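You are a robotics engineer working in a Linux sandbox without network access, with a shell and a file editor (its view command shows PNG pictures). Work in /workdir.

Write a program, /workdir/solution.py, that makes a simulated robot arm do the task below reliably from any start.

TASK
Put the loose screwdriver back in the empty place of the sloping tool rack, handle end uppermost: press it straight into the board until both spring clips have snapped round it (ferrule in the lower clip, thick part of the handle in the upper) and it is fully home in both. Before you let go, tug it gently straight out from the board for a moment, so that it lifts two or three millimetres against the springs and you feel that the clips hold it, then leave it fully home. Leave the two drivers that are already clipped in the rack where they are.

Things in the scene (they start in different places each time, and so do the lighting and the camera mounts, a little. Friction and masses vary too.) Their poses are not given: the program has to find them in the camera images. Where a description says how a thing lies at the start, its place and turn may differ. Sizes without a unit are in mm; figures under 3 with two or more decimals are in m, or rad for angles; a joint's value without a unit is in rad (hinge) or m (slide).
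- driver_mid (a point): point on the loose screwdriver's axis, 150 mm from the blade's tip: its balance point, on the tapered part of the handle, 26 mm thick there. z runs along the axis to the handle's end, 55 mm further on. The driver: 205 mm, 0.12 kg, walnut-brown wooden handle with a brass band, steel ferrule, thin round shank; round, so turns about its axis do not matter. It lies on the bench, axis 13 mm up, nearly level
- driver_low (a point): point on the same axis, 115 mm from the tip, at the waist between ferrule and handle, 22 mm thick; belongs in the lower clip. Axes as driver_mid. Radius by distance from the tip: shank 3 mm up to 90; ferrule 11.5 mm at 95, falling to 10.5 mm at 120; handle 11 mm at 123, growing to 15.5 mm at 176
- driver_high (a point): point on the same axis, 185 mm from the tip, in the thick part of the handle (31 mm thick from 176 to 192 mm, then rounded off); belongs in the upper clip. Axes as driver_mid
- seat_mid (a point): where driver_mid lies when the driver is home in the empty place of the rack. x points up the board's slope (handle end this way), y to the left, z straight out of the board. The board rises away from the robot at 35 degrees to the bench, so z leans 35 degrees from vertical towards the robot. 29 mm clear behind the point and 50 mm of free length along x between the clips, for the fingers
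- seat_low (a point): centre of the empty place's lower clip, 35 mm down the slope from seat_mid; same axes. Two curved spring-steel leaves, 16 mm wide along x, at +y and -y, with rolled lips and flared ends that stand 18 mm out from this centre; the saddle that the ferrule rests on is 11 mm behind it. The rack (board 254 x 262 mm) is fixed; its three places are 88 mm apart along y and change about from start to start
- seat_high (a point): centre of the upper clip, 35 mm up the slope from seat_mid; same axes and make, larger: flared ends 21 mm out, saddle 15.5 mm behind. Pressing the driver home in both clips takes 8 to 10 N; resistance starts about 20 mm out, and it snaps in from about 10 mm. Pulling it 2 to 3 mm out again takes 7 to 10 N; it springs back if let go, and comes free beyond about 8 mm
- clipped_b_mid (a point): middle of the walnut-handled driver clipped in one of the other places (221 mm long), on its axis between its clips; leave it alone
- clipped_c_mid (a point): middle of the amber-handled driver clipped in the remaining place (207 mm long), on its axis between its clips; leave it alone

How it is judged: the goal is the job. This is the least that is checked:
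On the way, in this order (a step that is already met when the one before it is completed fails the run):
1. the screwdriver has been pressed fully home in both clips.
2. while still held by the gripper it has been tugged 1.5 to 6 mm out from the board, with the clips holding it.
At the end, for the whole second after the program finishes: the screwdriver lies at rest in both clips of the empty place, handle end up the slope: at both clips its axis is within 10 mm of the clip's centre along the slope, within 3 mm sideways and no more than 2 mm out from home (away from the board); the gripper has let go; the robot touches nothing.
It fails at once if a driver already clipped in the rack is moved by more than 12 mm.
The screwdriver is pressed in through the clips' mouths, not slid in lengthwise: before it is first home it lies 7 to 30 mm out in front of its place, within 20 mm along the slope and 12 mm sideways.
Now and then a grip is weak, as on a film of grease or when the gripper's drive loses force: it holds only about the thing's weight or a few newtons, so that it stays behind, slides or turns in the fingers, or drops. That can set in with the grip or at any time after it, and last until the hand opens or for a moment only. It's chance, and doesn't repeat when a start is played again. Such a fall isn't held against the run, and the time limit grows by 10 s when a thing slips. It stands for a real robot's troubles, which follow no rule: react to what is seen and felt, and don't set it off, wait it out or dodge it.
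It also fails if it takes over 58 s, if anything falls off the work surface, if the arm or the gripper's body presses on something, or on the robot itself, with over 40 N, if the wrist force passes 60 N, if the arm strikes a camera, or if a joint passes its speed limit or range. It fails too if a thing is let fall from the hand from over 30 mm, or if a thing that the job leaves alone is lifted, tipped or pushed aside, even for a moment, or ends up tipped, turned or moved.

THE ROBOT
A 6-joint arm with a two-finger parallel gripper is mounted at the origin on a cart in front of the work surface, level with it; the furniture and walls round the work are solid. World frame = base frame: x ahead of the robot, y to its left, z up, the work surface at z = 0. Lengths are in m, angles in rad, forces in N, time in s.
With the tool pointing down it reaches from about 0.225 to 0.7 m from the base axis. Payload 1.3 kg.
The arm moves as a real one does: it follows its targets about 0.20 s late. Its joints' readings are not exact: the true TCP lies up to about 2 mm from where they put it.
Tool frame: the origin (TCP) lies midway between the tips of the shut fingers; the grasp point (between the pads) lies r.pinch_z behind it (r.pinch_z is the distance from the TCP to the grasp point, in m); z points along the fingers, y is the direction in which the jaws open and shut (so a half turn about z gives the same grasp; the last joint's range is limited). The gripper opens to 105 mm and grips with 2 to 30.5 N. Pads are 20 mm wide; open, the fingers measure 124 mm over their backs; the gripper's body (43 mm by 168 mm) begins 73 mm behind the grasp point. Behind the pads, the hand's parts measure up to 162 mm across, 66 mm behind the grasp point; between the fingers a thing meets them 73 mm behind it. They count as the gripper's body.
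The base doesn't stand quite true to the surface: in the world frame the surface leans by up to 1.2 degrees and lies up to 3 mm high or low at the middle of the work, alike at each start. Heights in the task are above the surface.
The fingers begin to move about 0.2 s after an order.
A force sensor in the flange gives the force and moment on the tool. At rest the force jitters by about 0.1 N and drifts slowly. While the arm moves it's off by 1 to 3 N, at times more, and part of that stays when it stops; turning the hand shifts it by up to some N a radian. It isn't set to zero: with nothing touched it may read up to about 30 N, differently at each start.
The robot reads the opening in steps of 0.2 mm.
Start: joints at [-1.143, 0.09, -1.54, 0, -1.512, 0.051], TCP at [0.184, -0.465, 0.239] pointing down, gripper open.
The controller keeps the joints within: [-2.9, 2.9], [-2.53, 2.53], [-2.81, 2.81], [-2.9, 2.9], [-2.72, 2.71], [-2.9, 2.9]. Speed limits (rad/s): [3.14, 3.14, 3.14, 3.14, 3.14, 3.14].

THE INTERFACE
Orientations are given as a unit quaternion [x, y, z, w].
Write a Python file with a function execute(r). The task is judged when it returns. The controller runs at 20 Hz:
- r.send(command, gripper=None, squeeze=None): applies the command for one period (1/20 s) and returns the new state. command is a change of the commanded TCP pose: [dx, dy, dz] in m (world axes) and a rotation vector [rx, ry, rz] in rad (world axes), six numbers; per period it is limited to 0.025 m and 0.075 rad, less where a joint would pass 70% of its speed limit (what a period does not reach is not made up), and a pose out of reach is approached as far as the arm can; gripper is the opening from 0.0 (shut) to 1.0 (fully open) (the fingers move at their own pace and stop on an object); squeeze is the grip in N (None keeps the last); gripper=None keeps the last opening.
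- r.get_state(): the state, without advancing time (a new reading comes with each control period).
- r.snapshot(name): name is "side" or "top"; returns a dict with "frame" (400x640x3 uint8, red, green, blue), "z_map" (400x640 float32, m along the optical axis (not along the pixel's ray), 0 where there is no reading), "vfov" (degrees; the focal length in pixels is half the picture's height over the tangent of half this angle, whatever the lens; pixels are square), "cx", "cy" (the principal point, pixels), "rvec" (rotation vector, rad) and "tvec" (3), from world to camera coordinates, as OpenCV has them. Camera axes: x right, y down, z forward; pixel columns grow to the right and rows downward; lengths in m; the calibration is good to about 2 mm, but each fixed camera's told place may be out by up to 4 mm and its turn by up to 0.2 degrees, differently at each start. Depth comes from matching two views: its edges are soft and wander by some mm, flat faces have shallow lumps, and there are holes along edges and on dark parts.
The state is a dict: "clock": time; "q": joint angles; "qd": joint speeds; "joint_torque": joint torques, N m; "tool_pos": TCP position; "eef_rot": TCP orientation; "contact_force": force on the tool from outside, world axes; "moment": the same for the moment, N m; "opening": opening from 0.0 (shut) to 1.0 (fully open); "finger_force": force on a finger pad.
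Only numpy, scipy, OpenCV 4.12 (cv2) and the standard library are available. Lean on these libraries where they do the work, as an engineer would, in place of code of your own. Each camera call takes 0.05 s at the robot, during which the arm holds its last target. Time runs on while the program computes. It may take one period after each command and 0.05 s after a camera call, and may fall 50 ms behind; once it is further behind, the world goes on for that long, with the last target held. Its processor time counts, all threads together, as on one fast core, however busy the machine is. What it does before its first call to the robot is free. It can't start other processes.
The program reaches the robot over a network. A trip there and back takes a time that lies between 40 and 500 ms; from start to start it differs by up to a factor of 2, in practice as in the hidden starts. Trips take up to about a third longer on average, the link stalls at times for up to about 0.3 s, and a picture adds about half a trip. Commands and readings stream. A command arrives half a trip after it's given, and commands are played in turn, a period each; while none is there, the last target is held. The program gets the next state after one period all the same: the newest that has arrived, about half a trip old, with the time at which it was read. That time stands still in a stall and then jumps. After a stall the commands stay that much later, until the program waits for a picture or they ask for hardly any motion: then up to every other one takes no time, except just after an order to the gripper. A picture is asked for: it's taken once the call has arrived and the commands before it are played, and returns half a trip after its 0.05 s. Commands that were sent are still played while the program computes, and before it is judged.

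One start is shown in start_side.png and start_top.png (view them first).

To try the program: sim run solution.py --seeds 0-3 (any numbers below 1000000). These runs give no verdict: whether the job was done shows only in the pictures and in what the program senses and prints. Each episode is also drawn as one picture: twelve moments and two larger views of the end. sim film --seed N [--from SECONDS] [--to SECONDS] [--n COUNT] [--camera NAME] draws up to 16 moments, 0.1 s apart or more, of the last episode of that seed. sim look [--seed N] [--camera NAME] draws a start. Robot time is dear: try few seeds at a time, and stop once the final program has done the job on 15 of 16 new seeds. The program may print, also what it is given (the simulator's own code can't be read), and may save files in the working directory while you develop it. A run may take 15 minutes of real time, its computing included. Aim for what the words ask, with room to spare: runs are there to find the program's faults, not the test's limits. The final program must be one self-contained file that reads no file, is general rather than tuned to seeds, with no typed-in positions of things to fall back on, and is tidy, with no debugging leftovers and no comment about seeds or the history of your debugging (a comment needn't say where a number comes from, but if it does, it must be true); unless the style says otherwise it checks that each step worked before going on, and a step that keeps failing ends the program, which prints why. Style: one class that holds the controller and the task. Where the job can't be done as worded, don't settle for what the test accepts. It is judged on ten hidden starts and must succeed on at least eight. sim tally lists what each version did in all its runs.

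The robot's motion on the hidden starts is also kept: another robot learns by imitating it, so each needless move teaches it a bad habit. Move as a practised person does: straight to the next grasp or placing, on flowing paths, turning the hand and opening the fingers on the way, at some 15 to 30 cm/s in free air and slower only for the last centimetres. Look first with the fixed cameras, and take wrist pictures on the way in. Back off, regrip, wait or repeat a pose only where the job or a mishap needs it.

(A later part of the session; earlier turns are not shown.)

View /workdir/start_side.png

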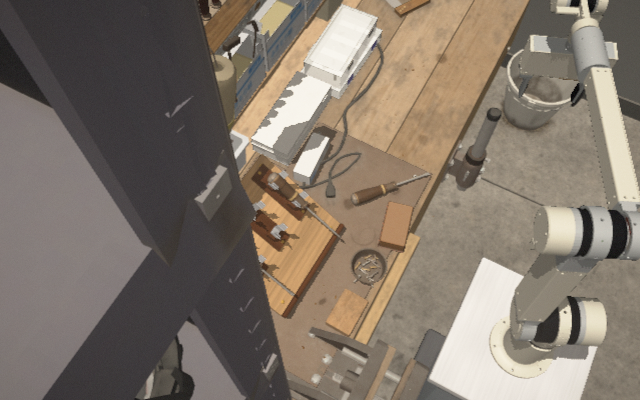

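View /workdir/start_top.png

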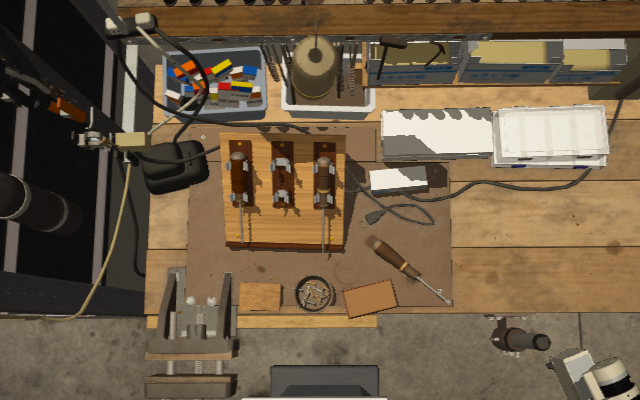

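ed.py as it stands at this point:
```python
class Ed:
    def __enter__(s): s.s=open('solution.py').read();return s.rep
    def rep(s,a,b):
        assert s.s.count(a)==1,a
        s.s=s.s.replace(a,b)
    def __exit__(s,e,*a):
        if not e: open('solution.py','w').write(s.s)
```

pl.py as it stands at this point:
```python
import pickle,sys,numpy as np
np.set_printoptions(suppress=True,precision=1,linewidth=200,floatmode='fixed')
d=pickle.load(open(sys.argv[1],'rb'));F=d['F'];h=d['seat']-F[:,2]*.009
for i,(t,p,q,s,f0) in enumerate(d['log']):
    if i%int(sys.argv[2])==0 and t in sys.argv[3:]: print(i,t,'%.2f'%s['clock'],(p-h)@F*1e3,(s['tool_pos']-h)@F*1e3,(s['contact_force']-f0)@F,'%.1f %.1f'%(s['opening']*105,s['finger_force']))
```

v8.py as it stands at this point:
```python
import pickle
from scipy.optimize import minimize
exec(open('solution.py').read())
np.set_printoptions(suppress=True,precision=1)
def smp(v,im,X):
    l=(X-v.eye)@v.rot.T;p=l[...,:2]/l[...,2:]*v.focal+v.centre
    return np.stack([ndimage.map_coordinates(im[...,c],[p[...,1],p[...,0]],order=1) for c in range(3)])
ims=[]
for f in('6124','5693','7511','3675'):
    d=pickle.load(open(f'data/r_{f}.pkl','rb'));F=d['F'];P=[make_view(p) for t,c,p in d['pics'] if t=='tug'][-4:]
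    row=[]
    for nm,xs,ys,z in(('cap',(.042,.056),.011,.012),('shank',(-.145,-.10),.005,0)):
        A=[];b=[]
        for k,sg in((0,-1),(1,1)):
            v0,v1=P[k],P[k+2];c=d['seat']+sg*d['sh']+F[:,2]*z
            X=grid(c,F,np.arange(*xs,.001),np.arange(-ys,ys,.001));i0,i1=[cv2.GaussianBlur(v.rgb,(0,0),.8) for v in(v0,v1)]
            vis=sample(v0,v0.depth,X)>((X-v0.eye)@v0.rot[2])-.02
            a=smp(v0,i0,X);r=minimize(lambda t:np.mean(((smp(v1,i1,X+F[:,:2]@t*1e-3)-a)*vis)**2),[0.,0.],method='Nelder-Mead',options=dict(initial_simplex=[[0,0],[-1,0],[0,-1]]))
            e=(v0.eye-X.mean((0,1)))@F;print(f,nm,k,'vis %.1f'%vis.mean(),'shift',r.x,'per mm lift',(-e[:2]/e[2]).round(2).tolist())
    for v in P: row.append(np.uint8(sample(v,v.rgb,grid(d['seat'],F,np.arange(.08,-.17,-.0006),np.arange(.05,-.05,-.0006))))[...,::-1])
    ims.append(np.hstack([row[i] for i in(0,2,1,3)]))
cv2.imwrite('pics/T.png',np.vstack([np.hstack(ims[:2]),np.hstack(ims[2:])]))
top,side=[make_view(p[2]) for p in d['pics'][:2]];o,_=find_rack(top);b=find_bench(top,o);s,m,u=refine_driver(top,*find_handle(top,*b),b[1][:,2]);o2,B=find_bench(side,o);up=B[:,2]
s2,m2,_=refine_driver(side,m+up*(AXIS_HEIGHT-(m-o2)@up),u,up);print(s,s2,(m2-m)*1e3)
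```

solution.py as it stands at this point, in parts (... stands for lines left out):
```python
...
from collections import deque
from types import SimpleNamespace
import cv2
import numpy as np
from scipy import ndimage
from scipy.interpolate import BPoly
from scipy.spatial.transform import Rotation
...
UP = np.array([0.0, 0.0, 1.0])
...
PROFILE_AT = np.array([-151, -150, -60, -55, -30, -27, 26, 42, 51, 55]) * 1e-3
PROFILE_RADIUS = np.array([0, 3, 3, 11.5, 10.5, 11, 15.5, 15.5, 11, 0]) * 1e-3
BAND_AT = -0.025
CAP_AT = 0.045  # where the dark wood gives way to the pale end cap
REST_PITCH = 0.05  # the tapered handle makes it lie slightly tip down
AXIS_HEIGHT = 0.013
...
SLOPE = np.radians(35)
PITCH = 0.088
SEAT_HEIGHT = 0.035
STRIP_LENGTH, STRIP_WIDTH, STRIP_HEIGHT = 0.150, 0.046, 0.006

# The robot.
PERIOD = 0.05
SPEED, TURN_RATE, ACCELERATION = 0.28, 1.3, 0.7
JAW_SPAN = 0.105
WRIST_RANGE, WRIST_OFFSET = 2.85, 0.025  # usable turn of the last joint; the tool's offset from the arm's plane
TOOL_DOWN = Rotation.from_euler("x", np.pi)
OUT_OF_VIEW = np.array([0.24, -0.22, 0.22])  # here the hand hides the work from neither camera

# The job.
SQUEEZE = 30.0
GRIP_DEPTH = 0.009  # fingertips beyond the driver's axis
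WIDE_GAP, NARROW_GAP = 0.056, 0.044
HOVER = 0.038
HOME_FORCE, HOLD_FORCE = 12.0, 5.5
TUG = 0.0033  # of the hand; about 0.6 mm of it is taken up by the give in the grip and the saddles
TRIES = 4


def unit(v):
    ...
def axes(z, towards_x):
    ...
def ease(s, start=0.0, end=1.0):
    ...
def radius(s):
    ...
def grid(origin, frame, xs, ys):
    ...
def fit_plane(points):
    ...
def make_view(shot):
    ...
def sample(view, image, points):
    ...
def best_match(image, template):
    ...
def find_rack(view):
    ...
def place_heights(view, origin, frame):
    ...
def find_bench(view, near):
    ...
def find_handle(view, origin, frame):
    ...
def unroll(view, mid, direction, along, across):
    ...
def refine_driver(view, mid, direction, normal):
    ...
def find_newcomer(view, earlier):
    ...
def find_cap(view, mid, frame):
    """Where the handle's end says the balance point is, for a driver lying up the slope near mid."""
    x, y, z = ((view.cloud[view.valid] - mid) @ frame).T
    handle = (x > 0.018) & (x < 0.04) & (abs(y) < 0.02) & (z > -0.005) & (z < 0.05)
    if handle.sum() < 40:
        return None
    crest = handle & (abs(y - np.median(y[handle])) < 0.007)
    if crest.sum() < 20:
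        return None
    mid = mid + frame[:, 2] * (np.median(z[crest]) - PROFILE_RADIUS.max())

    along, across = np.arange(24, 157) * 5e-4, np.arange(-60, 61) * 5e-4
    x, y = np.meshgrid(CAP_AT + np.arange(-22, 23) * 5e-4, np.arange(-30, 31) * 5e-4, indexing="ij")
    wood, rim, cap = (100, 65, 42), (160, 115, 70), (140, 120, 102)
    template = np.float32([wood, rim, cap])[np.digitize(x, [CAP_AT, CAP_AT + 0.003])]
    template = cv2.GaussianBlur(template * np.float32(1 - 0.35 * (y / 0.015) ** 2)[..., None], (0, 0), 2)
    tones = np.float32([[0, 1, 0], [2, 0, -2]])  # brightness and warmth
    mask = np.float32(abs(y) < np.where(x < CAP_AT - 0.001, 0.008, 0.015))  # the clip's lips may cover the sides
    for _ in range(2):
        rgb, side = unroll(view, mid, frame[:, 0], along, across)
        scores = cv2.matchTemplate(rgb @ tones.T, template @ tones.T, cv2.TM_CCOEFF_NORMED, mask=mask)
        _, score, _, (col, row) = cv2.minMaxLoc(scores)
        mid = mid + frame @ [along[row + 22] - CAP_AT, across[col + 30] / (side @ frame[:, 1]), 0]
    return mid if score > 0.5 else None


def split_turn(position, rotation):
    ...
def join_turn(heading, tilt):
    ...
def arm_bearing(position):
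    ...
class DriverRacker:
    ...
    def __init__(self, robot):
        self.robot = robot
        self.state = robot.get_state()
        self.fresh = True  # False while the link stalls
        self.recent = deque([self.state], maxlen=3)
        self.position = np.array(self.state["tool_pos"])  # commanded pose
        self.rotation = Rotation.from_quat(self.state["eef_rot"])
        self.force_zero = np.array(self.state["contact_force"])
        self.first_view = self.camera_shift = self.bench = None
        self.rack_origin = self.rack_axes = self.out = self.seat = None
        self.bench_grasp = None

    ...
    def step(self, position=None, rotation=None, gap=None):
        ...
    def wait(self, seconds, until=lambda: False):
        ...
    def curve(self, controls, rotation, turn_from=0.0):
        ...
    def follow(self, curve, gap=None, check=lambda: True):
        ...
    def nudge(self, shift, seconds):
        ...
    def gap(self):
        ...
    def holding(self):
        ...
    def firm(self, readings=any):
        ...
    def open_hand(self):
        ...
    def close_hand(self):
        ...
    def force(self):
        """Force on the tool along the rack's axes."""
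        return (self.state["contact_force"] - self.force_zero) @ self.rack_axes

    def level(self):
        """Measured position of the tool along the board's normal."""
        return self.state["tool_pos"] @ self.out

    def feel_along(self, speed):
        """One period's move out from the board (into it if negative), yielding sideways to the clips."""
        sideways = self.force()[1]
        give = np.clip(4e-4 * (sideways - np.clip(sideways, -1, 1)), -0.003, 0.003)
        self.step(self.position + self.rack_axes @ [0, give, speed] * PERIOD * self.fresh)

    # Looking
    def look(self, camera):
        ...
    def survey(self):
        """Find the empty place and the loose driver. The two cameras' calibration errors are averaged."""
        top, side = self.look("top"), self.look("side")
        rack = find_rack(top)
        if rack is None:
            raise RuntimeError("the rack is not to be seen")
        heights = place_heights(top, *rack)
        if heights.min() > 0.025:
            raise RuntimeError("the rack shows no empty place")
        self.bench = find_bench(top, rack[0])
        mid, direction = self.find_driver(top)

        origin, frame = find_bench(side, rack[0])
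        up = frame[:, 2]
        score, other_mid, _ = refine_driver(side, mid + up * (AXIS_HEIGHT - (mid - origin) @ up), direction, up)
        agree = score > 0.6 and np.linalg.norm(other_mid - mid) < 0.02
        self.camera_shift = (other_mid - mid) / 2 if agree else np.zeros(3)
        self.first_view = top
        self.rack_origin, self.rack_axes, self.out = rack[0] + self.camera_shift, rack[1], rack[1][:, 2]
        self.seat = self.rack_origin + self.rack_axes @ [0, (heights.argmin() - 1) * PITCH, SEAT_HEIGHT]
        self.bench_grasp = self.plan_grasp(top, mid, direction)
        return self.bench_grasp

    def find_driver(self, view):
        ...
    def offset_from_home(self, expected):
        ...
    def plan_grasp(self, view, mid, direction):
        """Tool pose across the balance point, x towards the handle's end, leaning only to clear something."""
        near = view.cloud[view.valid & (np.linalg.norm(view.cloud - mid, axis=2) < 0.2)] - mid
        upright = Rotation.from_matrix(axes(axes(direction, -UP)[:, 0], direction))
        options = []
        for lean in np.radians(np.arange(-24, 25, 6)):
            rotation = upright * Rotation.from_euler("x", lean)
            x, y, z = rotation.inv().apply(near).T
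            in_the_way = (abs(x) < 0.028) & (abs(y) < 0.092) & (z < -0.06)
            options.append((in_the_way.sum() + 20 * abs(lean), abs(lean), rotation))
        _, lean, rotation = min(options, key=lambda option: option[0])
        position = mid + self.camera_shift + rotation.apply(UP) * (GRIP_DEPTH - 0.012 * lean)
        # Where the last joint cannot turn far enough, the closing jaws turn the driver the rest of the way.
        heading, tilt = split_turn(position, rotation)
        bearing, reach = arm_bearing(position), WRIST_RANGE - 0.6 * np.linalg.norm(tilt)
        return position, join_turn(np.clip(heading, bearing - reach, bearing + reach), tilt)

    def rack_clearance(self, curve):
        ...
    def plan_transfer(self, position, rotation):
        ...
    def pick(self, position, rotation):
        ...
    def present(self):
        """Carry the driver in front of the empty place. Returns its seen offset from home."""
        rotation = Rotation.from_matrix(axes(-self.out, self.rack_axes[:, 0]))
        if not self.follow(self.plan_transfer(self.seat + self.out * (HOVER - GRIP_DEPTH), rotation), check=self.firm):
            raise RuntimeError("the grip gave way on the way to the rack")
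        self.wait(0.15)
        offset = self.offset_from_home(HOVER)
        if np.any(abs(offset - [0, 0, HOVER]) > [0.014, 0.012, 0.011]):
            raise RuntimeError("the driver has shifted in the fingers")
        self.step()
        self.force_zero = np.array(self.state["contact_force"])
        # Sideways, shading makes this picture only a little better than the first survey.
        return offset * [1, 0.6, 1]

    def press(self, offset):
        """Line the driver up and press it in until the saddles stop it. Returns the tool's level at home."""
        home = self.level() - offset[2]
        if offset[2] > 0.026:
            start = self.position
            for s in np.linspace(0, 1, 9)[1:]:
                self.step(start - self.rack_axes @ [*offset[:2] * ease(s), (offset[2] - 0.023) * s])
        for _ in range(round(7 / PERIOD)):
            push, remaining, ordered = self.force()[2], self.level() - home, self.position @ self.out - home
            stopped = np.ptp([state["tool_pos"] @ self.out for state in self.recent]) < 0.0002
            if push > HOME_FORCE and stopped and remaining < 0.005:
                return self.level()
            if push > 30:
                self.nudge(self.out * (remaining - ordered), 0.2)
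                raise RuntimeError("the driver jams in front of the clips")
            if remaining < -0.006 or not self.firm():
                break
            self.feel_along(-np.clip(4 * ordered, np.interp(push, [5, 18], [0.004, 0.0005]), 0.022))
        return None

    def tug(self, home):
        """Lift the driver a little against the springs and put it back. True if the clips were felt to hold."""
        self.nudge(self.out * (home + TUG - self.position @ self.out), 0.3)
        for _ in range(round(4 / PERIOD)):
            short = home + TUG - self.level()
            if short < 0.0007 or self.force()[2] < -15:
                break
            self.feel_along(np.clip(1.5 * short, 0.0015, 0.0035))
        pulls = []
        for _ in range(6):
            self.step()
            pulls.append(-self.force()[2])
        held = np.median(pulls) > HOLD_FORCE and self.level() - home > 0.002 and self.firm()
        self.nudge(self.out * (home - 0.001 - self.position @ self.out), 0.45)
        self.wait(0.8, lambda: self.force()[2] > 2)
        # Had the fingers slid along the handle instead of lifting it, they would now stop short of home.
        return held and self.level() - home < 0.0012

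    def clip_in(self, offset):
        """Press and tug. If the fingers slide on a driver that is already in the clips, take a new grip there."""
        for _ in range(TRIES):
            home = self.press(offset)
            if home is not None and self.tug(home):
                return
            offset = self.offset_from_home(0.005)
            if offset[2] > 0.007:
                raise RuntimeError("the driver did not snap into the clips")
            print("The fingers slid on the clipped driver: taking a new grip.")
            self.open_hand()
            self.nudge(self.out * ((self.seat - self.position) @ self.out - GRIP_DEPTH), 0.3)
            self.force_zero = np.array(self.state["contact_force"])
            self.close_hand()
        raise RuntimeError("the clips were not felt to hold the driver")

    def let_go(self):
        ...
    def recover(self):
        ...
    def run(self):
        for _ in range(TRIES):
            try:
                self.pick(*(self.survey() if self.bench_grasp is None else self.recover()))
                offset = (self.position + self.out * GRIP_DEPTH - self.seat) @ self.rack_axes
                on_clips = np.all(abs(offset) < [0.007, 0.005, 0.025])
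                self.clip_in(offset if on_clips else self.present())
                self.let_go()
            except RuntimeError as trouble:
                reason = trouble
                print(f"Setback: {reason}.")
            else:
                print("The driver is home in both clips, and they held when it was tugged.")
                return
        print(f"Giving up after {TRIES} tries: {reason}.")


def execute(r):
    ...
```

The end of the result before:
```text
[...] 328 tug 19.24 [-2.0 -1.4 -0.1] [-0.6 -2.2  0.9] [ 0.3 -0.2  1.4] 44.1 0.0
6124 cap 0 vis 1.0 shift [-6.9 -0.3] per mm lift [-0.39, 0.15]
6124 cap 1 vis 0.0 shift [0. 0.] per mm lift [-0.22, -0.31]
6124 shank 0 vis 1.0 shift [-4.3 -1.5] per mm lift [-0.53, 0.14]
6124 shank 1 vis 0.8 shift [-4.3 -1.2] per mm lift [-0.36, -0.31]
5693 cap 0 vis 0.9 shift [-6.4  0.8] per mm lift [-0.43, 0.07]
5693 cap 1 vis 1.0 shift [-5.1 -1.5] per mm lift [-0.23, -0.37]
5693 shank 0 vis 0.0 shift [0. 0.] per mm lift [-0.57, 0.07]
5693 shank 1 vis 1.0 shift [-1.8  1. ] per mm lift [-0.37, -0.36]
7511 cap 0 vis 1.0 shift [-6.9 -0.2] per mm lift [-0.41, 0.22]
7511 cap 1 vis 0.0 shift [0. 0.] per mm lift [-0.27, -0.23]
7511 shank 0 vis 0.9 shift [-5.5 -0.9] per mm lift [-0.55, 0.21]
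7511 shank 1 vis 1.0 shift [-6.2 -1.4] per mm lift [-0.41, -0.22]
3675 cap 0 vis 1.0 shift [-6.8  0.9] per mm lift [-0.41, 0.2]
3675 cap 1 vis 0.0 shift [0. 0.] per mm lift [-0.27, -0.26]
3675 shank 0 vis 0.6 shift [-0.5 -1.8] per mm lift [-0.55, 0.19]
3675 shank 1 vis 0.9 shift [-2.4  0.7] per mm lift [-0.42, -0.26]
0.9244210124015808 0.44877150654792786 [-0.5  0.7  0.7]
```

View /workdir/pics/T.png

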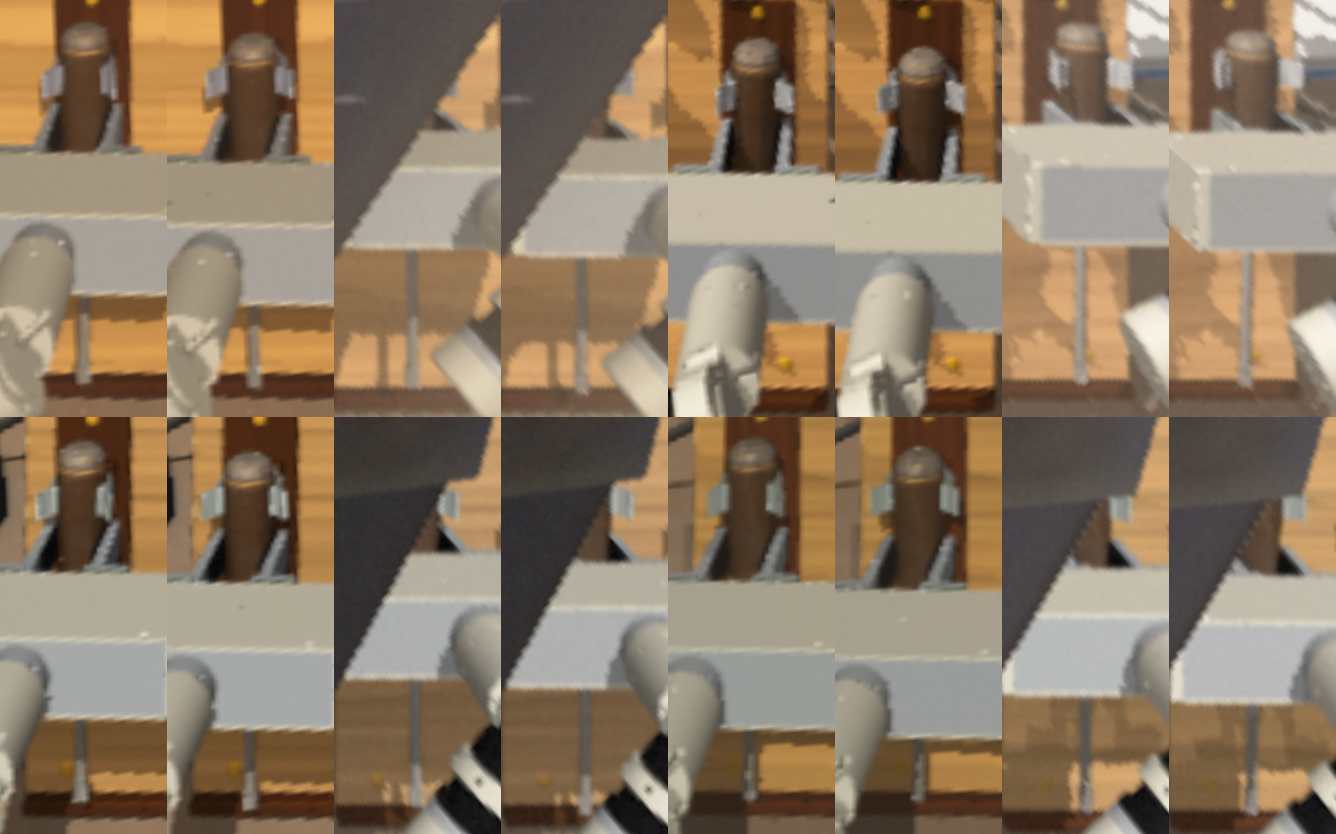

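```bash
cd /workdir; python3 - <<'E'
from ed import Ed
with Ed() as rep:
    rep("GRIP_DEPTH = 0.009  # fingertips beyond the driver's axis\n","""GRIP_DEPTH = 0.0115  # fingertips beyond the driver's axis
GRIP_AT = -0.008  # the taper meets the pads' upper edges: these belong midway between the clips, for an even pull
FINGER_ROOM = 0.011  # how far the pads may be from midway between the clips
""")
    rep("TOOL_DOWN =","ARM_GIVE = np.array([0.9, 0.0, 1.0])  # the way the arm yields, in the rack's axes, to a load square to the board\nTOOL_DOWN =")
    rep("position = mid + self.camera_shift + rotation.apply(UP) * (GRIP_DEPTH - 0.012 * lean)","position = mid + self.camera_shift + rotation.apply([GRIP_AT, 0, GRIP_DEPTH - 0.018 * lean])")
    rep("""        if not self.follow(self.plan_transfer(self.seat + self.out * (HOVER - GRIP_DEPTH), rotation), check=self.firm):""",
        """        if not self.follow(self.plan_transfer(self.seat_grasp + self.out * HOVER, rotation), check=self.firm):""")
    rep("""        self.bench_grasp = None
""","""        self.bench_grasp = self.seat_grasp = None
""")
    rep("""        self.bench_grasp = self.plan""","""        self.seat_grasp = self.seat + self.rack_axes @ [GRIP_AT, 0, -GRIP_DEPTH]
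        self.bench_grasp = self.plan""")
    rep("self.nudge(self.out * ((self.seat - self.position) @ self.out - GRIP_DEPTH), 0.3)","self.nudge(self.out * ((self.seat_grasp - self.position) @ self.out), 0.3)")
    rep("(self.position + self.out * GRIP_DEPTH - self.seat)","(self.position - self.seat_grasp)")
    rep("""        # Sideways, shading makes this picture only a little better than the first survey.
        return offset * [1, 0.6, 1]
""","""        offset[0] = min(offset[0], max(GRIP_AT + FINGER_ROOM, offset[0] - 0.005))
        offset[1] *= 0.6  # sideways, shading makes this picture only a little better than the first survey
        return offset
""")
    rep('''    def feel_along(self, speed):
        """One period's move out from the board (into it if negative), yielding sideways to the clips."""''','''    def feel_along(self, velocity):
        """One period's move at a velocity in the rack's axes, yielding sideways to the clips."""''')
    rep("self.rack_axes @ [0, give, speed] * PERIOD","self.rack_axes @ (velocity + [0, give, 0]) * PERIOD")
    rep("""            self.feel_along(-np.clip(4 * ordered, np.interp(push, [5, 18], [0.004, 0.0005]), 0.022))""",
"""            speed = np.clip(4 * ordered, np.interp(push, [5, 18], [0.0045, 0.0005]), 0.022)
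            self.feel_along(-speed * (ARM_GIVE if ordered < 0 else UP))""")
    rep("""        self.nudge(self.out * (home + TUG - self.position @ self.out), 0.3)
""","""        rest = self.position + self.rack_axes @ ((self.state["tool_pos"] - self.position) @ self.rack_axes * [1, 0, 1])
        self.nudge(rest + self.out * TUG - self.position, 0.3)
""")
    rep("self.feel_along(np.clip(1.5 * short, 0.0015, 0.0035))","self.feel_along(ARM_GIVE * np.clip(1.2 * short, 0.001, 0.0025))")
    rep("""        self.nudge(self.out * (home - 0.001 - self.position @ self.out), 0.45)""","""        self.nudge(self.rack_axes @ ((rest - self.position) @ self.rack_axes * [1, 0, 1] - 0.0015 * ARM_GIVE), 0.4)""")
    rep("for _ in range(6):\n            self.step()","for _ in range(4):\n            self.step()")
    rep("agree = score > 0.6","agree = score > 0.4")
    rep("handle.sum() < 40","handle.sum() < 90")
E
sed -i '/^_c=/,$d' exp.part; sed -i 's/F\[:,2\]\*.009/F[:,2]*.0115/' pl.py
sed -i 's/s.wait(.5);s.look/s.wait(.1);s.look/; s/print(.pose/s.step();print(\x27pose/' exp.part
python3 - <<'E'
s=open('v8.py').read().replace("for f in('6124','5693','7511','3675')","import sys\nfor f in sys.argv[1:]")
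s=s[:s.index("top,side=")]
s=s.replace("print(f,nm,k,'vis %.1f'%vis.mean(),'shift',r.x,'per mm lift',(-e[:2]/e[2]).round(2).tolist())","A.append((r.x,-e[:2]/e[2],vis.mean()))\n        print(f,nm,'topshift',A[0][0],'vis %.1f %.1f'%(A[0][2],A[1][2]),'lift %.1f'%((A[0][0]-A[1][0])/(A[0][1]-A[1][1]))[1])")
open('v8.py','w').write(s)
E
cat solution.py dev.part exp.part > exp.py; sim run exp.py --seeds 10-13 | grep -v drawn; python3 v8.py 6124 5693 7511 3675;python3 pl.py data/r_6124.pkl 2 press tug
```

```text
seed 10: ran (18.46 s, 0.4 s of it while the program computed)
  peaks (forces smoothed over 0.04 s; joint_speed as a share of its limit): {'wrist_N': 19.04, 'joint_speed': 0.23}
  printed:
    pick t=4.1 gap 25.8 q6 1.00 tilt 2 F [-0.2 -0.3  0.4] at [ 510.7 -194.8   -1.5] shift [-0.3  1.0 -2.6]
      seen present [ 2.0 -1.0 36.6]
    press t=11.0 True end [-5.2 -0.4  2.7] F [-3.3 -5.2 12.9] snap 8.0 maxFy 5.4 gap 25.8
    pose [-4.9 -0.4 -9.0] [-4.4 -5.5 17.9]
    pose [-6.3 -2.3 -5.7] [-1.1  4.0 -6.7]
    tug t=15.5 True lift 3.12 pull 11.1 push 18.1 back 0.37 [ 0.9  2.3 -1.8]
      seen let_go [ 4.0  0.5 -3.6]
    The driver is home in both clips, and they held when it was tugged.
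    data/r_6124.pkl
seed 11: ran (18.52 s, 0.41 s of it while the program computed)
  peaks (forces smoothed over 0.04 s; joint_speed as a share of its limit): {'wrist_N': 16.45, 'joint_speed': 0.34}
  printed:
    pick t=3.9 gap 25.8 q6 1.41 tilt 2 F [-0.1  1.0  1.3] at [ 448.4 -224.0   -0.6] shift [7.0 0.5 1.7]
      seen present [ 3.0  0.5 33.5]
    press t=10.7 True end [-10.5   0.3   2.7] F [-3.0  3.2 12.9] snap 6.5 maxFy 6.5 gap 24.9
    pose [-9.9  0.6 -8.9] [-3.5  1.9 16.6]
    pose [-14.2   0.8  -5.9] [ -0.4   1.7 -10.1]
    tug t=15.7 True lift 2.85 pull 11.0 push 16.7 back 0.54 [-0.1 -5.3  1.1]
      seen let_go [ 3.5  2.5 -2.0]
    The driver is home in both clips, and they held when it was tugged.
    data/r_5693.pkl
seed 12: stopped at 58.00 s: out of time (58.0 s, 0.68 s of it while the program computed)
  peaks (forces smoothed over 0.04 s; joint_speed as a share of its limit): {'wrist_N': 21.87, 'joint_speed': 0.53}
  printed:
    pick t=5.4 gap 26.1 q6 -1.93 tilt 4 F [-0.3  0.0  0.9] at [ 496.7 -131.2   -0.2] shift [ 1.0 -0.9 -1.3]
      seen present [ 1.5 -1.0 34.6]
    press t=12.6 True end [-9.3  0.2  2.4] F [ 1.1 -2.8 12.6] snap 6.8 maxFy 2.8 gap 26.1
    pose [-9.2  0.3 -9.2] [-0.2 -4.7 19.9]
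    pose [-3.3  1.4  0.9] [-1.5 -4.5  0.2]
    tug t=17.4 False lift 9.96 pull 12.3 push 20.2 back 9.56 [-2.4 -7.8  3.5]
      seen tug [11.0  0.5  1.5]
    The fingers slid on the clipped driver: taking a new grip.
    pose [-9.4  2.0 -9.6] [ 1.1 -0.2  0.7]
    press t=22.6 False end [-15.2   0.3  -7.6] F [-0.5 -0.5  1.9] snap 10.4 maxFy 5.2 gap 24.2
      seen press [ 3.5  0.5 -3.6]
    The fingers slid on the clipped driver: taking a new grip.
    press t=25.8 True end [-18.7  -0.2  -0.2] F [ 1.6 -2.1 12.4] snap 0.0 maxFy 3.7 gap 24.2
    pose [-18.6  -0.1 -11.8] [ 1.0 -3.0 17.3]
    pose [-19.3  -0.7 -10.3] [ 12.9   3.3 -17.7]
    tug t=29.3 False lift 1.37 pull 17.7 push 17.6 back 0.39 [ 3.2 -0.4  2.2]
      seen tug [ 3.0  0.0 -3.5]
    The fingers slid on the clipped driver: taking a new grip.
    pose [-20.9  -1.4 -13.5] [-0.5  0.2  0.1]
    press t=33.4 True end [-18.6  -0.0  -0.7] F [ 1.9 -3.8 13.3] snap 0.0 maxFy 3.8 gap 24.2
    pose [-18.5   0.1 -12.4] [ 0.1 -5.4 19.7]
    pose [-19.2  -0.6 -10.5] [ 11.9   2.3 -19.2]
    tug t=36.8 False lift 1.74 pull 19.3 push 20.1 back 0.40 [3.2 0.0 2.3]
      seen tug [ 3.0  0.5 -3.8]
    The fingers slid on the clipped driver: taking a new grip.
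    pose [-20.2  -1.6 -13.8] [ 0.8 -0.6 -0.3]
    Setback: the clips were not felt to hold the driver.
    pick t=49.8 gap 26.1 q6 -1.91 tilt 4 F [ 0.1 -0.5  1.3] at [ 498.7 -117.0    0.2] shift [ 1.0 -0.9 -1.3]
      seen present [ 1.0 -1.0 34.9]
    press t=56.9 True end [-8.7  0.3  2.5] F [-0.4 -2.5 12.5] snap 7.0 maxFy 2.5 gap 26.1
    pose [-8.7  0.3 -9.2] [-2.4 -3.9 20.5]
    data/r_7511.pkl
seed 13: ran (19.31 s, 0.38 s of it while the program computed)
  peaks (forces smoothed over 0.04 s; joint_speed as a share of its limit): {'wrist_N': 14.17, 'joint_speed': 0.56}
  printed:
    pick t=5.1 gap 25.8 q6 -2.12 tilt 4 F [0.8 0.8 0.3] at [ 521.2 -269.6   -0.3] shift [-0.2  0.4  0.4]
      seen present [ 4.0 -2.0 37.8]
    press t=11.6 True end [-7.8  1.4  2.5] F [-3.6 -2.2 12.5] snap 7.7 maxFy 2.9 gap 25.8
    pose [-7.2  1.5 -9.1] [-3.7 -2.8 13.5]
    pose [-8.6  0.2 -6.1] [ 0.1  4.4 -9.3]
    tug t=16.4 True lift 2.90 pull 10.1 push 14.1 back 0.18 [ 0.9 -3.5  0.5]
      seen let_go [ 5.5  0.5 -3.7]
    The driver is home in both clips, and they held when it was tugged.
    data/r_3675.pkl
4 run
6124 cap topshift [-2.1 -1.3] vis 1.0 0.0 lift -2.8
6124 shank topshift [ 0.1 -2. ] vis 0.6 0.7 lift 2.6
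5693 cap topshift [-5.3  0.7] vis 1.0 1.0 lift 2.5
5693 shank topshift [0. 0.] vis 0.0 0.9 lift 2.8
7511 cap topshift [-2.5  0.2] vis 0.9 0.0 lift 0.6
7511 shank topshift [6.6 0.7] vis 0.4 0.8 lift 0.3
3675 cap topshift [-3.4 -0.1] vis 1.0 0.0 lift -0.2
3675 shank topshift [ 2.8 -1.1] vis 0.6 0.9 lift 0.6
126 press 7.57 [-8.3  0.1 34.6] [-6.9 -0.4 39.2] [-0.2 -0.0  0.3] 25.8 29.9
128 press 7.66 [-9.0  0.3 31.2] [-6.9 -0.5 39.1] [-0.4 -0.4  0.0] 25.8 29.9
130 press 7.77 [-9.7  0.5 27.8] [-6.8 -0.5 38.7] [-0.3 -0.2 -0.1] 25.8 29.9
132 press 7.87 [-10.0   0.6  24.4] [-6.9 -0.4 36.9] [-0.2 -0.6 -0.5] 25.8 29.9
134 press 7.97 [-10.0   0.6  22.2] [-7.5 -0.3 33.9] [ 0.0 -0.8 -0.1] 25.8 29.9
136 press 8.07 [-10.0   0.6  20.0] [-8.3 -0.2 30.6] [-0.2 -0.6 -0.6] 25.8 29.9
138 press 8.16 [-10.0   0.6  17.8] [-8.8 -0.1 27.5] [-0.3  0.5 -0.0] 25.8 29.9
140 press 8.27 [-10.0   0.6  15.6] [-8.9 -0.2 24.6] [-0.2 -0.4  0.4] 25.8 29.9
142 press 8.37 [-10.0   0.6  13.4] [-8.4 -0.3 22.6] [ 0.0 -1.9  2.6] 25.8 29.9
144 press 8.47 [-10.0   0.6  11.2] [-7.6 -0.3 20.9] [-0.0 -2.6  4.8] 25.8 29.9
146 press 8.57 [-10.0   0.5   9.0] [-7.1 -0.1 19.0] [-0.3 -3.2  7.2] 25.8 29.9
148 press 8.67 [-10.0   0.4   6.9] [-6.7 -0.0 17.0] [ 0.6 -3.7  8.0] 25.8 29.9
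150 press 8.77 [-10.0   0.3   5.4] [-7.2 -0.1 14.4] [ 0.2 -3.3  5.9] 25.8 29.9
152 press 8.87 [-10.0   0.2   4.4] [-8.3 -0.2 11.5] [ 0.3 -2.6  3.8] 25.8 29.9
154 press 8.97 [-10.0   0.2   3.8] [-9.4 -0.5  8.8] [ 0.3 -3.4  2.6] 25.8 29.9
156 press 9.07 [-10.0   0.1   3.4] [-10.7  -0.8   6.2] [ 1.5 -3.0 -1.8] 25.8 29.9
158 press 9.17 [-10.0  -0.0   2.9] [-11.6  -0.9   4.4] [-0.1 -1.8 -3.8] 25.8 29.9
160 press 9.26 [-10.2  -0.0   2.5] [-11.7  -1.0   3.6] [-0.4 -2.8 -4.1] 25.8 29.9
162 press 9.38 [-10.6  -0.1   2.0] [-11.5  -1.0   3.4] [-2.7 -2.9 -1.9] 25.8 30.0
164 press 9.47 [-11.0  -0.2   1.6] [-10.8  -0.9   3.4] [-2.8 -3.0 -1.7] 25.8 30.0
166 press 9.57 [-11.4  -0.3   1.1] [-10.1  -0.8   3.3] [-2.6 -3.2 -1.3] 25.8 30.0
168 press 9.67 [-11.8  -0.4   0.7] [-9.7 -0.8  3.3] [-2.9 -2.9  0.3] 25.8 30.0
170 press 9.77 [-12.2  -0.4   0.2] [-9.3 -0.8  3.2] [-3.3 -3.7  2.0] 25.8 30.0
172 press 9.87 [-12.6  -0.5  -0.2] [-9.0 -0.7  3.1] [-3.5 -3.8  3.6] 25.8 30.0
174 press 9.96 [-13.0  -0.7  -0.7] [-8.7 -0.7  3.1] [-3.7 -4.1  5.0] 25.8 30.0
176 press 10.07 [-13.4  -0.8  -1.1] [-8.3 -0.6  3.1] [-3.7 -4.4  5.9] 25.8 30.0
178 press 10.18 [-13.8  -0.9  -1.5] [-7.9 -0.6  3.0] [-4.0 -4.6  6.7] 25.8 30.0
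180 press 10.27 [-14.2  -1.1  -1.9] [-7.6 -0.6  3.0] [-4.4 -4.8  8.0] 25.8 30.0
182 press 10.37 [-14.5  -1.2  -2.3] [-7.2 -0.5  2.9] [-3.9 -4.9  8.1] 25.8 30.0
184 press 10.47 [-14.8  -1.4  -2.6] [-6.9 -0.5  2.9] [-4.4 -5.1  9.8] 25.8 30.0
186 press 10.57 [-15.1  -1.5  -2.9] [-6.5 -0.4  2.8] [-4.6 -5.0  9.4] 25.8 30.0
188 press 10.67 [-15.3  -1.7  -3.2] [-6.2 -0.4  2.8] [-4.6 -5.1 10.5] 25.8 30.0
190 press 10.76 [-15.6  -1.9  -3.5] [-5.9 -0.4  2.8] [-4.1 -5.3 11.2] 25.8 30.0
192 press 10.87 [-15.8  -2.0  -3.8] [-5.4 -0.4  2.7] [-3.1 -5.4 11.1] 25.8 30.0
194 press 10.97 [-16.1  -2.2  -4.0] [-5.2 -0.4  2.7] [-3.3 -5.2 12.9] 25.8 30.0
196 tug 11.07 [-16.1  -2.2  -4.0] [-5.2 -0.4  2.6] [-3.9 -5.5 14.6] 25.8 30.0
198 tug 11.79 [-15.3  -2.2  -3.3] [-4.9 -0.4  2.5] [-4.5 -5.6 17.9] 25.8 30.0
200 tug 11.89 [-10.6  -2.2   1.0] [-4.9 -0.4  2.5] [-4.5 -5.6 18.1] 25.8 30.0
202 tug 11.99 [-6.0 -2.2  5.2] [-4.9 -0.4  2.5] [-4.5 -5.9 17.9] 25.8 30.0
204 tug 12.09 [-5.1 -2.3  6.1] [-4.9 -0.4  2.5] [-4.0 -5.2 17.8] 25.8 30.0
206 tug 12.18 [-4.9 -2.4  6.4] [-5.0 -0.6  2.8] [-0.0 -2.7  3.8] 25.8 29.9
208 tug 12.28 [-4.7 -2.5  6.6] [-5.2 -1.2  3.5] [ 1.7 -0.4 -6.1] 25.8 29.8
210 tug 12.39 [-4.4 -2.5  6.9] [-5.7 -1.6  4.1] [ 1.5  1.2 -7.4] 25.8 29.8
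212 tug 12.49 [-4.2 -2.5  7.1] [-6.0 -1.8  4.4] [ 1.2  1.3 -6.2] 25.8 29.8
214 tug 12.60 [-4.1 -2.4  7.3] [-6.2 -2.0  4.6] [ 0.9  2.9 -7.3] 25.8 29.8
216 tug 12.69 [-3.9 -2.4  7.4] [-6.3 -2.0  4.9] [  0.6   3.5 -10.0] 25.8 29.9
218 tug 12.79 [-3.8 -2.3  7.6] [-6.4 -2.0  5.0] [ 0.9  3.7 -9.9] 25.8 29.8
220 tug 12.89 [-3.7 -2.2  7.7] [-6.4 -2.0  5.1] [ 0.9  3.7 -9.9] 25.8 29.8
222 tug 12.96 [-3.6 -2.1  7.8] [-6.4 -2.0  5.2] [  1.0   3.9 -10.1] 25.8 29.8
224 tug 12.96 [-3.6 -2.0  7.8] [-6.4 -2.0  5.2] [  1.0   3.9 -10.1] 25.8 29.8
226 tug 13.18 [-3.5 -1.9  7.9] [-6.3 -2.1  5.3] [  0.5   4.0 -10.0] 25.8 29.9
228 tug 13.29 [-3.4 -1.8  8.0] [-6.3 -2.1  5.3] [  0.4   4.3 -10.5] 25.8 29.9
230 tug 13.38 [-3.4 -1.8  8.0] [-6.3 -2.1  5.3] [  0.5   4.2 -11.1] 25.8 29.9
232 tug 13.49 [-3.4 -1.8  8.0] [-6.4 -2.2  5.4] [-0.5  4.0 -7.4] 25.8 29.9
234 tug 13.59 [-3.4 -1.8  8.0] [-6.3 -2.3  5.6] [-0.8  3.8 -7.2] 25.8 29.9
236 tug 14.32 [-3.6 -1.8  7.7] [-6.3 -2.3  5.8] [-0.9  4.0 -6.7] 25.8 29.9
238 tug 14.42 [-4.4 -1.8  5.8] [-6.3 -2.3  5.8] [-0.8  4.0 -6.8] 25.8 29.9
240 tug 14.52 [-5.6 -1.8  3.3] [-6.3 -2.3  5.8] [-0.7  3.9 -6.7] 25.8 29.9
242 tug 14.62 [-6.4 -1.8  1.5] [-6.3 -2.3  5.8] [-1.0  3.8 -7.0] 25.8 29.9
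244 tug 14.72 [-6.6 -1.8  1.2] [-6.1 -2.2  5.7] [-1.9  3.5 -5.5] 25.8 30.0
246 tug 14.82 [-6.6 -1.8  1.2] [-4.8 -1.9  5.8] [-2.4  3.0 -5.5] 25.8 30.0
248 tug 14.92 [-6.6 -1.8  1.2] [-3.7 -1.7  5.3] [-2.3  1.7 -4.2] 25.8 29.9
250 tug 15.02 [-6.6 -1.8  1.2] [-3.3 -1.7  4.5] [-0.7  1.8 -4.4] 25.8 29.9
252 tug 15.12 [-6.6 -1.8  1.2] [-3.4 -1.8  3.8] [ 0.4  2.1 -4.6] 25.8 29.9
254 tug 15.22 [-6.6 -1.8  1.2] [-3.5 -1.8  3.4] [ 0.4  2.4 -3.3] 25.8 29.9
256 tug 15.32 [-6.6 -1.8  1.2] [-3.7 -1.9  3.2] [ 0.6  2.3 -2.8] 25.8 29.8
258 tug 15.42 [-6.6 -1.8  1.2] [-3.8 -1.9  3.1] [ 0.9  2.6 -2.2] 25.8 29.8
```

```bash
cd /workdir; python3 pl.py data/r_7511.pkl 3 press tug | sed -n 14,100p;  python3 pl.py data/r_5693.pkl 3 press tug | tail -42
```

```text
198 press 11.16 [-10.5   0.6   3.6] [-9.9 -0.4  5.1] [ 0.0  0.6 -2.7] 26.1 29.9
201 press 11.31 [-11.1   0.6   2.9] [-9.8 -0.3  4.8] [-0.9  0.4 -2.0] 26.1 30.0
204 press 11.46 [-11.7   0.6   2.2] [-9.6 -0.1  4.5] [-0.5 -0.1 -2.4] 26.1 29.9
207 press 11.61 [-12.3   0.6   1.5] [-9.3 -0.1  4.0] [ 0.5 -0.2 -4.9] 26.1 29.9
210 press 11.76 [-12.9   0.6   0.9] [-9.3 -0.0  3.6] [-0.6 -0.0 -4.0] 26.1 29.9
213 press 11.91 [-13.6   0.6   0.2] [-9.2  0.1  3.3] [ 0.2 -0.3 -3.0] 26.1 29.9
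216 press 12.06 [-14.2   0.6  -0.5] [-9.2  0.2  3.0] [ 2.0 -1.0 -2.0] 26.1 29.9
219 press 12.21 [-14.8   0.6  -1.2] [-9.3  0.2  2.7] [ 2.4 -1.8  0.9] 26.1 29.8
222 press 12.36 [-15.4   0.5  -1.8] [-9.3  0.2  2.6] [ 2.8 -2.1  5.9] 26.1 29.8
225 press 12.51 [-15.9   0.4  -2.4] [-9.3  0.2  2.5] [ 1.7 -2.8 10.8] 26.1 29.9
228 tug 12.66 [-16.0   0.4  -2.5] [-9.2  0.2  2.4] [ 0.3 -3.7 15.0] 26.1 29.9
231 tug 13.38 [-14.2   0.4  -0.4] [-9.2  0.3  2.3] [-0.5 -4.8 20.0] 26.1 30.0
234 tug 13.53 [-9.8  0.4  5.1] [-9.2  0.3  2.3] [-0.4 -4.7 20.0] 26.1 30.0
237 tug 13.68 [-9.0  0.2  6.0] [-9.3  0.3  2.4] [ 2.9 -3.7 15.3] 26.1 29.8
240 tug 13.83 [-8.7  0.2  6.4] [-10.4   0.0   2.7] [4.6 0.5 2.7] 26.1 29.8
243 tug 13.98 [-8.4  0.2  6.7] [-12.0  -0.7   2.9] [ 3.1  2.6 -2.3] 26.1 29.8
246 tug 14.13 [-8.0  0.3  7.1] [-12.7  -1.1   3.1] [ 2.3  3.5 -6.1] 26.1 29.9
249 tug 14.28 [-7.7  0.5  7.5] [-12.9  -1.1   3.2] [ 3.4  3.7 -7.6] 26.1 29.8
252 tug 14.43 [-7.3  0.7  7.9] [-13.0  -1.2   3.3] [ 3.0  4.3 -8.3] 26.1 29.8
255 tug 14.58 [-7.0  0.9  8.2] [-13.1  -1.2   3.4] [ 2.4  4.7 -8.7] 26.1 29.8
258 tug 14.72 [-6.7  1.1  8.6] [-13.0  -1.2   3.6] [ 2.5  4.4 -9.0] 26.1 29.8
261 tug 14.88 [-6.3  1.3  9.0] [-13.0  -1.2   3.7] [  2.9   4.2 -10.4] 26.1 29.8
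264 tug 15.03 [-6.0  1.5  9.3] [-13.1  -1.2   3.8] [  2.3   4.3 -11.3] 26.1 29.8
267 tug 15.18 [-5.7  1.7  9.7] [-13.3  -1.0   4.4] [ 0.7  3.2 -6.6] 26.1 29.9
270 tug 15.33 [-5.5  1.8  9.9] [-13.2  -1.0   4.5] [  0.6   3.7 -10.3] 26.1 29.9
273 tug 15.48 [-5.3  2.0 10.1] [-13.2  -1.0   4.6] [  1.3   4.1 -11.7] 26.1 29.9
276 tug 15.63 [-5.1  2.1 10.3] [-13.2  -0.9   4.8] [-0.0  3.7 -9.2] 26.1 29.9
279 tug 15.78 [-5.0  2.3 10.5] [-13.2  -0.9   4.9] [-0.1  3.5 -8.7] 26.1 29.9
282 tug 15.93 [-4.9  2.4 10.6] [-13.2  -0.8   5.1] [-0.5  3.1 -8.2] 26.1 29.9
285 tug 16.08 [-4.9  2.4 10.6] [-13.2  -0.8   5.2] [-0.8  3.3 -7.5] 26.1 29.9
288 tug 16.23 [-4.9  2.4 10.6] [-12.1  -0.6   6.1] [ -1.4   2.1 -10.1] 26.1 30.0
291 tug 16.96 [-5.8  2.4  9.1] [-3.3  1.4 12.4] [-1.7 -4.9  0.0] 26.1 30.0
294 tug 17.11 [-8.8  2.4  4.0] [-3.2  1.5 12.4] [-1.9 -5.3 -0.1] 26.1 30.0
297 tug 17.26 [-10.6   2.4   0.9] [-2.6  1.9 12.3] [-3.0 -6.3  0.3] 26.1 30.1
300 tug 17.41 [-10.6   2.4   0.9] [-0.3  2.7 12.0] [-2.4 -7.8  3.5] 26.1 30.0
303 tug 17.84 [-10.6   2.4   0.9] [-0.0  2.9  9.0] [-0.3 -8.4  2.9] 26.1 30.0
306 tug 17.98 [-10.6   2.4   0.9] [-0.0  2.9  9.0] [-0.1 -8.5  3.1] 26.1 30.0
309 tug 18.14 [-10.6   2.4   0.9] [1.2 4.7 9.3] [ 1.2 -0.3  1.0] 38.8 0.0
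312 tug 18.29 [-10.6   2.4   0.9] [-1.6  4.6  7.0] [0.5 0.3 0.5] 43.8 0.0
315 tug 18.99 [-10.6   2.4   0.7] [-9.5  2.0  1.9] [1.2 0.0 0.7] 44.1 0.0
318 tug 19.14 [-10.6   2.4   0.1] [-9.5  2.0  1.9] [ 1.2 -0.2  1.1] 44.1 0.0
321 tug 19.29 [-10.6   2.4  -0.0] [-9.7  1.9  1.7] [-0.1  0.0 -0.1] 44.1 0.0
324 tug 19.44 [-10.6   2.4  -0.0] [-10.2   1.8   1.1] [-0.2 -0.1  0.3] 44.1 0.0
327 tug 19.59 [-10.6   2.4  -0.0] [-10.4   1.9   0.8] [-0.2  0.1  0.1] 41.5 0.0
330 tug 19.74 [-10.6   2.4  -0.0] [-10.4   1.6   0.7] [-0.9 -3.8  2.7] 24.2 29.9
333 press 19.89 [-10.6   2.3  -0.5] [-10.4   1.6   0.7] [-0.6 -3.8  2.3] 24.2 29.9
336 press 20.03 [-10.8   2.2  -1.1] [-10.4   1.6   0.7] [-0.9 -3.5  2.7] 24.2 29.9
339 press 20.19 [-11.4   2.0  -1.8] [-10.2   1.7   0.7] [-1.1 -3.9  3.7] 24.2 30.0
342 press 20.34 [-12.0   1.8  -2.5] [-9.9  1.6  0.3] [-0.7 -4.0  4.3] 24.2 29.9
345 press 20.49 [-12.6   1.6  -3.2] [-9.7  1.6 -0.0] [-1.0 -4.5  4.1] 24.2 29.9
348 press 20.64 [-13.2   1.4  -3.8] [-9.4  1.6 -0.3] [-0.6 -4.1  4.4] 24.2 29.9
351 press 20.78 [-13.8   1.2  -4.5] [-9.4  1.6 -0.7] [-0.8 -4.5  5.8] 24.2 29.9
354 press 20.94 [-14.4   1.0  -5.1] [-9.4  1.7 -0.8] [-1.3 -4.7  8.2] 24.2 29.9
357 press 21.09 [-14.9   0.8  -5.6] [-9.3  1.7 -1.1] [-0.6 -4.5  7.0] 24.2 29.9
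360 press 21.24 [-15.4   0.6  -6.2] [-9.5  1.6 -1.7] [-0.1 -4.9  6.2] 24.2 29.9
363 press 21.39 [-15.9   0.3  -6.8] [-9.6  1.6 -2.0] [-0.2 -4.5  8.2] 24.2 29.9
366 press 21.53 [-16.4   0.1  -7.3] [-9.6  1.7 -2.1] [-0.4 -5.2  9.6] 24.2 29.9
369 press 21.69 [-16.8  -0.1  -7.8] [-9.8  1.5 -2.6] [ 0.4 -5.0  8.4] 24.2 29.9
372 press 21.84 [-17.3  -0.4  -8.3] [-10.1   1.4  -3.1] [ 0.5 -4.6  9.0] 24.2 29.9
375 press 21.99 [-17.7  -0.6  -8.8] [-10.1   1.4  -3.3] [ 0.3 -4.6  9.9] 24.2 29.9
378 press 22.14 [-18.2  -0.8  -9.3] [-10.6   1.2  -4.0] [ 1.6 -3.2  3.4] 24.2 29.9
381 press 22.29 [-18.7  -0.9  -9.9] [-12.2   0.9  -5.2] [-0.2 -3.0  6.2] 24.2 29.9
384 press 22.44 [-19.3  -1.0 -10.6] [-12.6   0.8  -5.6] [ 0.3 -2.9  6.4] 24.2 29.9
387 press 22.59 [-19.9  -1.1 -11.2] [-13.7   0.6  -6.6] [-0.2 -1.8  0.5] 24.2 29.9
390 press 23.02 [-20.1  -1.2 -11.4] [-17.2  -0.2  -9.5] [2.5 1.0 2.1] 24.2 31.7
393 press 23.18 [-20.1  -1.2 -11.4] [-17.2  -0.2  -9.5] [3.1 2.0 2.8] 24.2 32.0
396 press 23.32 [-20.1  -1.2 -11.4] [-17.6  -0.4  -9.7] [2.8 3.2 1.0] 29.1 1.4
399 press 23.48 [-20.1  -1.2 -10.6] [-23.0  -3.6 -12.6] [-0.7 -0.4 -0.3] 43.1 0.0
402 press 23.62 [-20.1  -1.2  -3.0] [-23.3  -3.8 -12.8] [-0.3 -0.1 -0.3] 44.1 0.0
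405 press 23.77 [-20.1  -1.2  -0.0] [-23.8  -4.3 -12.8] [ 0.4  0.3 -0.8] 44.1 0.0
408 press 23.93 [-20.1  -1.2  -0.0] [-22.9  -4.6  -8.1] [-0.0  0.5 -0.4] 44.1 0.1
411 press 24.07 [-20.1  -1.2  -0.0] [-20.0  -3.1  -1.8] [-0.2  0.3 -0.4] 44.1 0.0
414 press 24.23 [-20.1  -1.2  -0.0] [-18.8  -1.1   0.5] [ 3.5  3.1 -4.0] 24.4 30.5
417 press 24.38 [-20.3  -1.1  -0.2] [-18.9  -1.0   0.6] [ 3.7  3.6 -5.6] 24.2 31.9
420 press 24.52 [-20.9  -0.9  -0.9] [-18.9  -1.0   0.6] [ 3.6  3.6 -5.2] 24.2 31.9
423 press 24.68 [-21.5  -0.8  -1.6] [-18.9  -1.0   0.6] [ 3.8  3.6 -5.5] 24.2 31.9
426 press 24.82 [-22.1  -0.6  -2.3] [-18.9  -0.9   0.6] [ 3.2  2.8 -5.3] 24.2 32.0
429 press 24.98 [-22.7  -0.5  -2.9] [-18.9  -0.8   0.5] [ 2.5  2.4 -3.3] 24.2 31.8
432 press 25.12 [-23.3  -0.5  -3.6] [-18.8  -0.7   0.5] [ 2.4  1.4 -0.3] 24.2 31.8
435 press 25.27 [-23.9  -0.4  -4.3] [-18.8  -0.7   0.3] [2.7 0.9 1.7] 24.2 32.0
438 press 25.43 [-24.5  -0.4  -5.0] [-18.8  -0.5   0.2] [ 2.8 -0.2  3.9] 24.2 32.2
441 press 25.57 [-25.1  -0.4  -5.6] [-18.7  -0.4   0.0] [ 3.0 -0.9  7.2] 24.2 32.1
444 press 25.73 [-25.6  -0.4  -6.1] [-18.7  -0.3  -0.1] [ 2.2 -1.3 10.3] 24.2 32.2
447 tug 25.88 [-25.8  -0.5  -6.4] [-18.7  -0.2  -0.2] [ 1.6 -2.2 13.4] 24.2 32.2
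450 tug 26.59 [-25.3  -0.5  -5.7] [-18.6  -0.1  -0.3] [ 1.2 -3.2 17.4] 24.2 32.1
453 tug 26.74 [-20.5  -0.5   0.7] [-18.6  -0.1  -0.3] [ 1.2 -3.2 17.3] 24.2 32.1
456 tug 26.89 [-18.6  -0.5   3.2] [-18.6  -0.1  -0.3] [ 1.9 -2.9 16.2] 24.2 32.0
147 press 8.49 [-11.0  -0.2   9.9] [-9.9 -0.3 18.1] [1.0 2.2 3.5] 24.9 30.0
150 press 8.63 [-11.0  -0.1   7.8] [-10.1  -0.4  14.8] [-0.1  3.3  5.4] 24.9 30.0
153 press 8.79 [-11.0   0.0   6.7] [-10.6  -0.3  11.1] [0.2 4.0 4.5] 24.9 30.0
156 press 8.93 [-11.0   0.2   6.1] [-10.4  -0.2   8.9] [1.7 4.2 0.5] 24.9 29.9
159 press 9.09 [-11.0   0.4   5.4] [-10.7  -0.2   7.3] [ 1.4  4.8 -0.7] 24.9 29.9
162 press 9.23 [-11.6   0.6   4.7] [-11.6  -0.4   6.1] [ 0.5  5.1 -2.4] 24.9 30.0
165 press 9.39 [-12.2   0.9   4.0] [-11.8  -0.3   5.2] [ 1.0  6.0 -3.2] 24.9 29.9
168 press 9.53 [-12.8   1.2   3.4] [-11.7  -0.3   4.7] [ 0.7  5.9 -3.5] 24.9 30.0
171 press 9.69 [-13.4   1.5   2.7] [-11.6  -0.2   4.2] [ 0.4  6.3 -3.7] 24.9 30.0
174 press 9.84 [-14.0   1.8   2.0] [-11.5  -0.3   3.7] [ 0.0  5.9 -3.2] 24.9 30.0
177 press 9.99 [-14.6   2.1   1.3] [-11.4  -0.3   3.3] [-0.9  6.0 -1.7] 24.9 30.0
180 press 10.13 [-15.3   2.4   0.7] [-11.2  -0.3   3.1] [-1.2  5.5  1.5] 24.9 30.0
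183 press 10.28 [-15.9   2.7  -0.0] [-11.0  -0.1   3.0] [-1.2  4.8  4.6] 24.9 30.0
186 press 10.43 [-16.4   2.9  -0.7] [-10.8   0.1   2.9] [-2.1  4.4  7.7] 24.9 30.0
189 press 10.59 [-16.9   3.1  -1.2] [-10.6   0.3   2.8] [-2.7  3.4 11.0] 24.9 30.0
192 tug 10.73 [-17.1   3.2  -1.4] [-10.4   0.4   2.7] [-2.6  2.8 12.9] 24.9 30.1
195 tug 11.38 [-16.6   3.2  -0.9] [-9.9  0.6  2.6] [-3.3  1.8 16.7] 24.9 30.1
198 tug 11.53 [-12.2   3.2   4.1] [-9.9  0.6  2.6] [-3.3  1.9 16.4] 24.9 30.1
201 tug 11.68 [-10.4   3.2   6.1] [-9.9  0.5  2.6] [-0.6  2.7 12.8] 24.9 30.0
204 tug 11.83 [-10.0   3.3   6.5] [-11.1   0.4   3.1] [ 3.7  3.3 -2.2] 24.9 29.9
207 tug 11.98 [-9.7  3.4  6.9] [-12.7   0.5   3.4] [ 2.9  2.8 -5.5] 24.9 29.9
210 tug 12.13 [-9.3  3.5  7.3] [-13.5   0.7   3.7] [ 2.1  2.8 -6.4] 24.9 29.9
213 tug 12.28 [-9.0  3.6  7.6] [-13.8   0.8   3.9] [ 2.0  2.3 -7.7] 24.9 29.9
216 tug 12.43 [-8.7  3.7  8.0] [-13.9   0.8   4.0] [ 2.4  2.4 -8.9] 24.9 29.9
219 tug 12.58 [-8.4  3.8  8.3] [-13.9   0.8   4.2] [ 2.1  2.2 -9.5] 24.9 29.9
222 tug 12.73 [-8.1  3.8  8.7] [-14.1   0.8   4.4] [ 1.4  1.5 -8.6] 24.9 29.9
225 tug 12.88 [-7.8  3.9  8.9] [-14.1   0.7   4.6] [ 0.9  2.0 -9.9] 24.9 30.0
228 tug 13.03 [-7.6  3.9  9.2] [-14.2   0.7   4.8] [  0.9   2.0 -10.1] 24.9 30.0
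231 tug 13.17 [-7.4  4.0  9.4] [-14.2   0.7   4.9] [  0.9   1.9 -10.4] 24.9 30.0
234 tug 13.32 [-7.3  4.1  9.6] [-14.2   0.8   5.1] [  0.9   2.2 -11.0] 24.9 30.0
237 tug 13.48 [-7.1  4.1  9.7] [-14.2   0.8   5.2] [  0.4   1.8 -11.0] 24.9 30.0
240 tug 13.63 [-7.0  4.2  9.9] [-14.2   0.8   5.3] [  0.2   1.6 -10.4] 24.9 30.0
243 tug 13.78 [-7.0  4.2  9.9] [-14.2   0.8   5.4] [ -0.1   2.1 -10.6] 24.9 30.0
246 tug 13.93 [-7.0  4.2  9.9] [-14.2   0.8   5.5] [ -0.2   2.0 -10.0] 24.9 30.0
249 tug 14.57 [-7.7  4.2  8.5] [-14.2   0.8   5.6] [ -0.3   1.6 -10.3] 24.9 30.0
252 tug 14.72 [-10.3   4.2   4.0] [-14.2   0.8   5.6] [ -0.1   1.7 -10.3] 24.9 30.0
255 tug 14.88 [-11.8   4.2   1.2] [-14.0   0.9   5.5] [-2.4  1.2 -7.5] 24.9 30.0
258 tug 15.03 [-11.8   4.2   1.2] [-10.5   1.7   5.3] [-1.6 -2.0 -5.1] 24.9 30.0
261 tug 15.17 [-11.8   4.2   1.2] [-9.3  2.2  4.0] [-0.1 -3.5 -3.5] 24.9 30.0
264 tug 15.32 [-11.8   4.2   1.2] [-9.2  2.3  3.3] [-0.0 -5.1  0.1] 24.9 30.0
267 tug 15.47 [-11.8   4.2   1.2] [-9.2  2.3  3.3] [-0.2 -5.2  1.0] 24.9 30.0
270 tug 15.62 [-11.8   4.2   1.2] [-9.2  2.3  3.3] [-0.4 -5.2  1.0] 24.9 30.0
```

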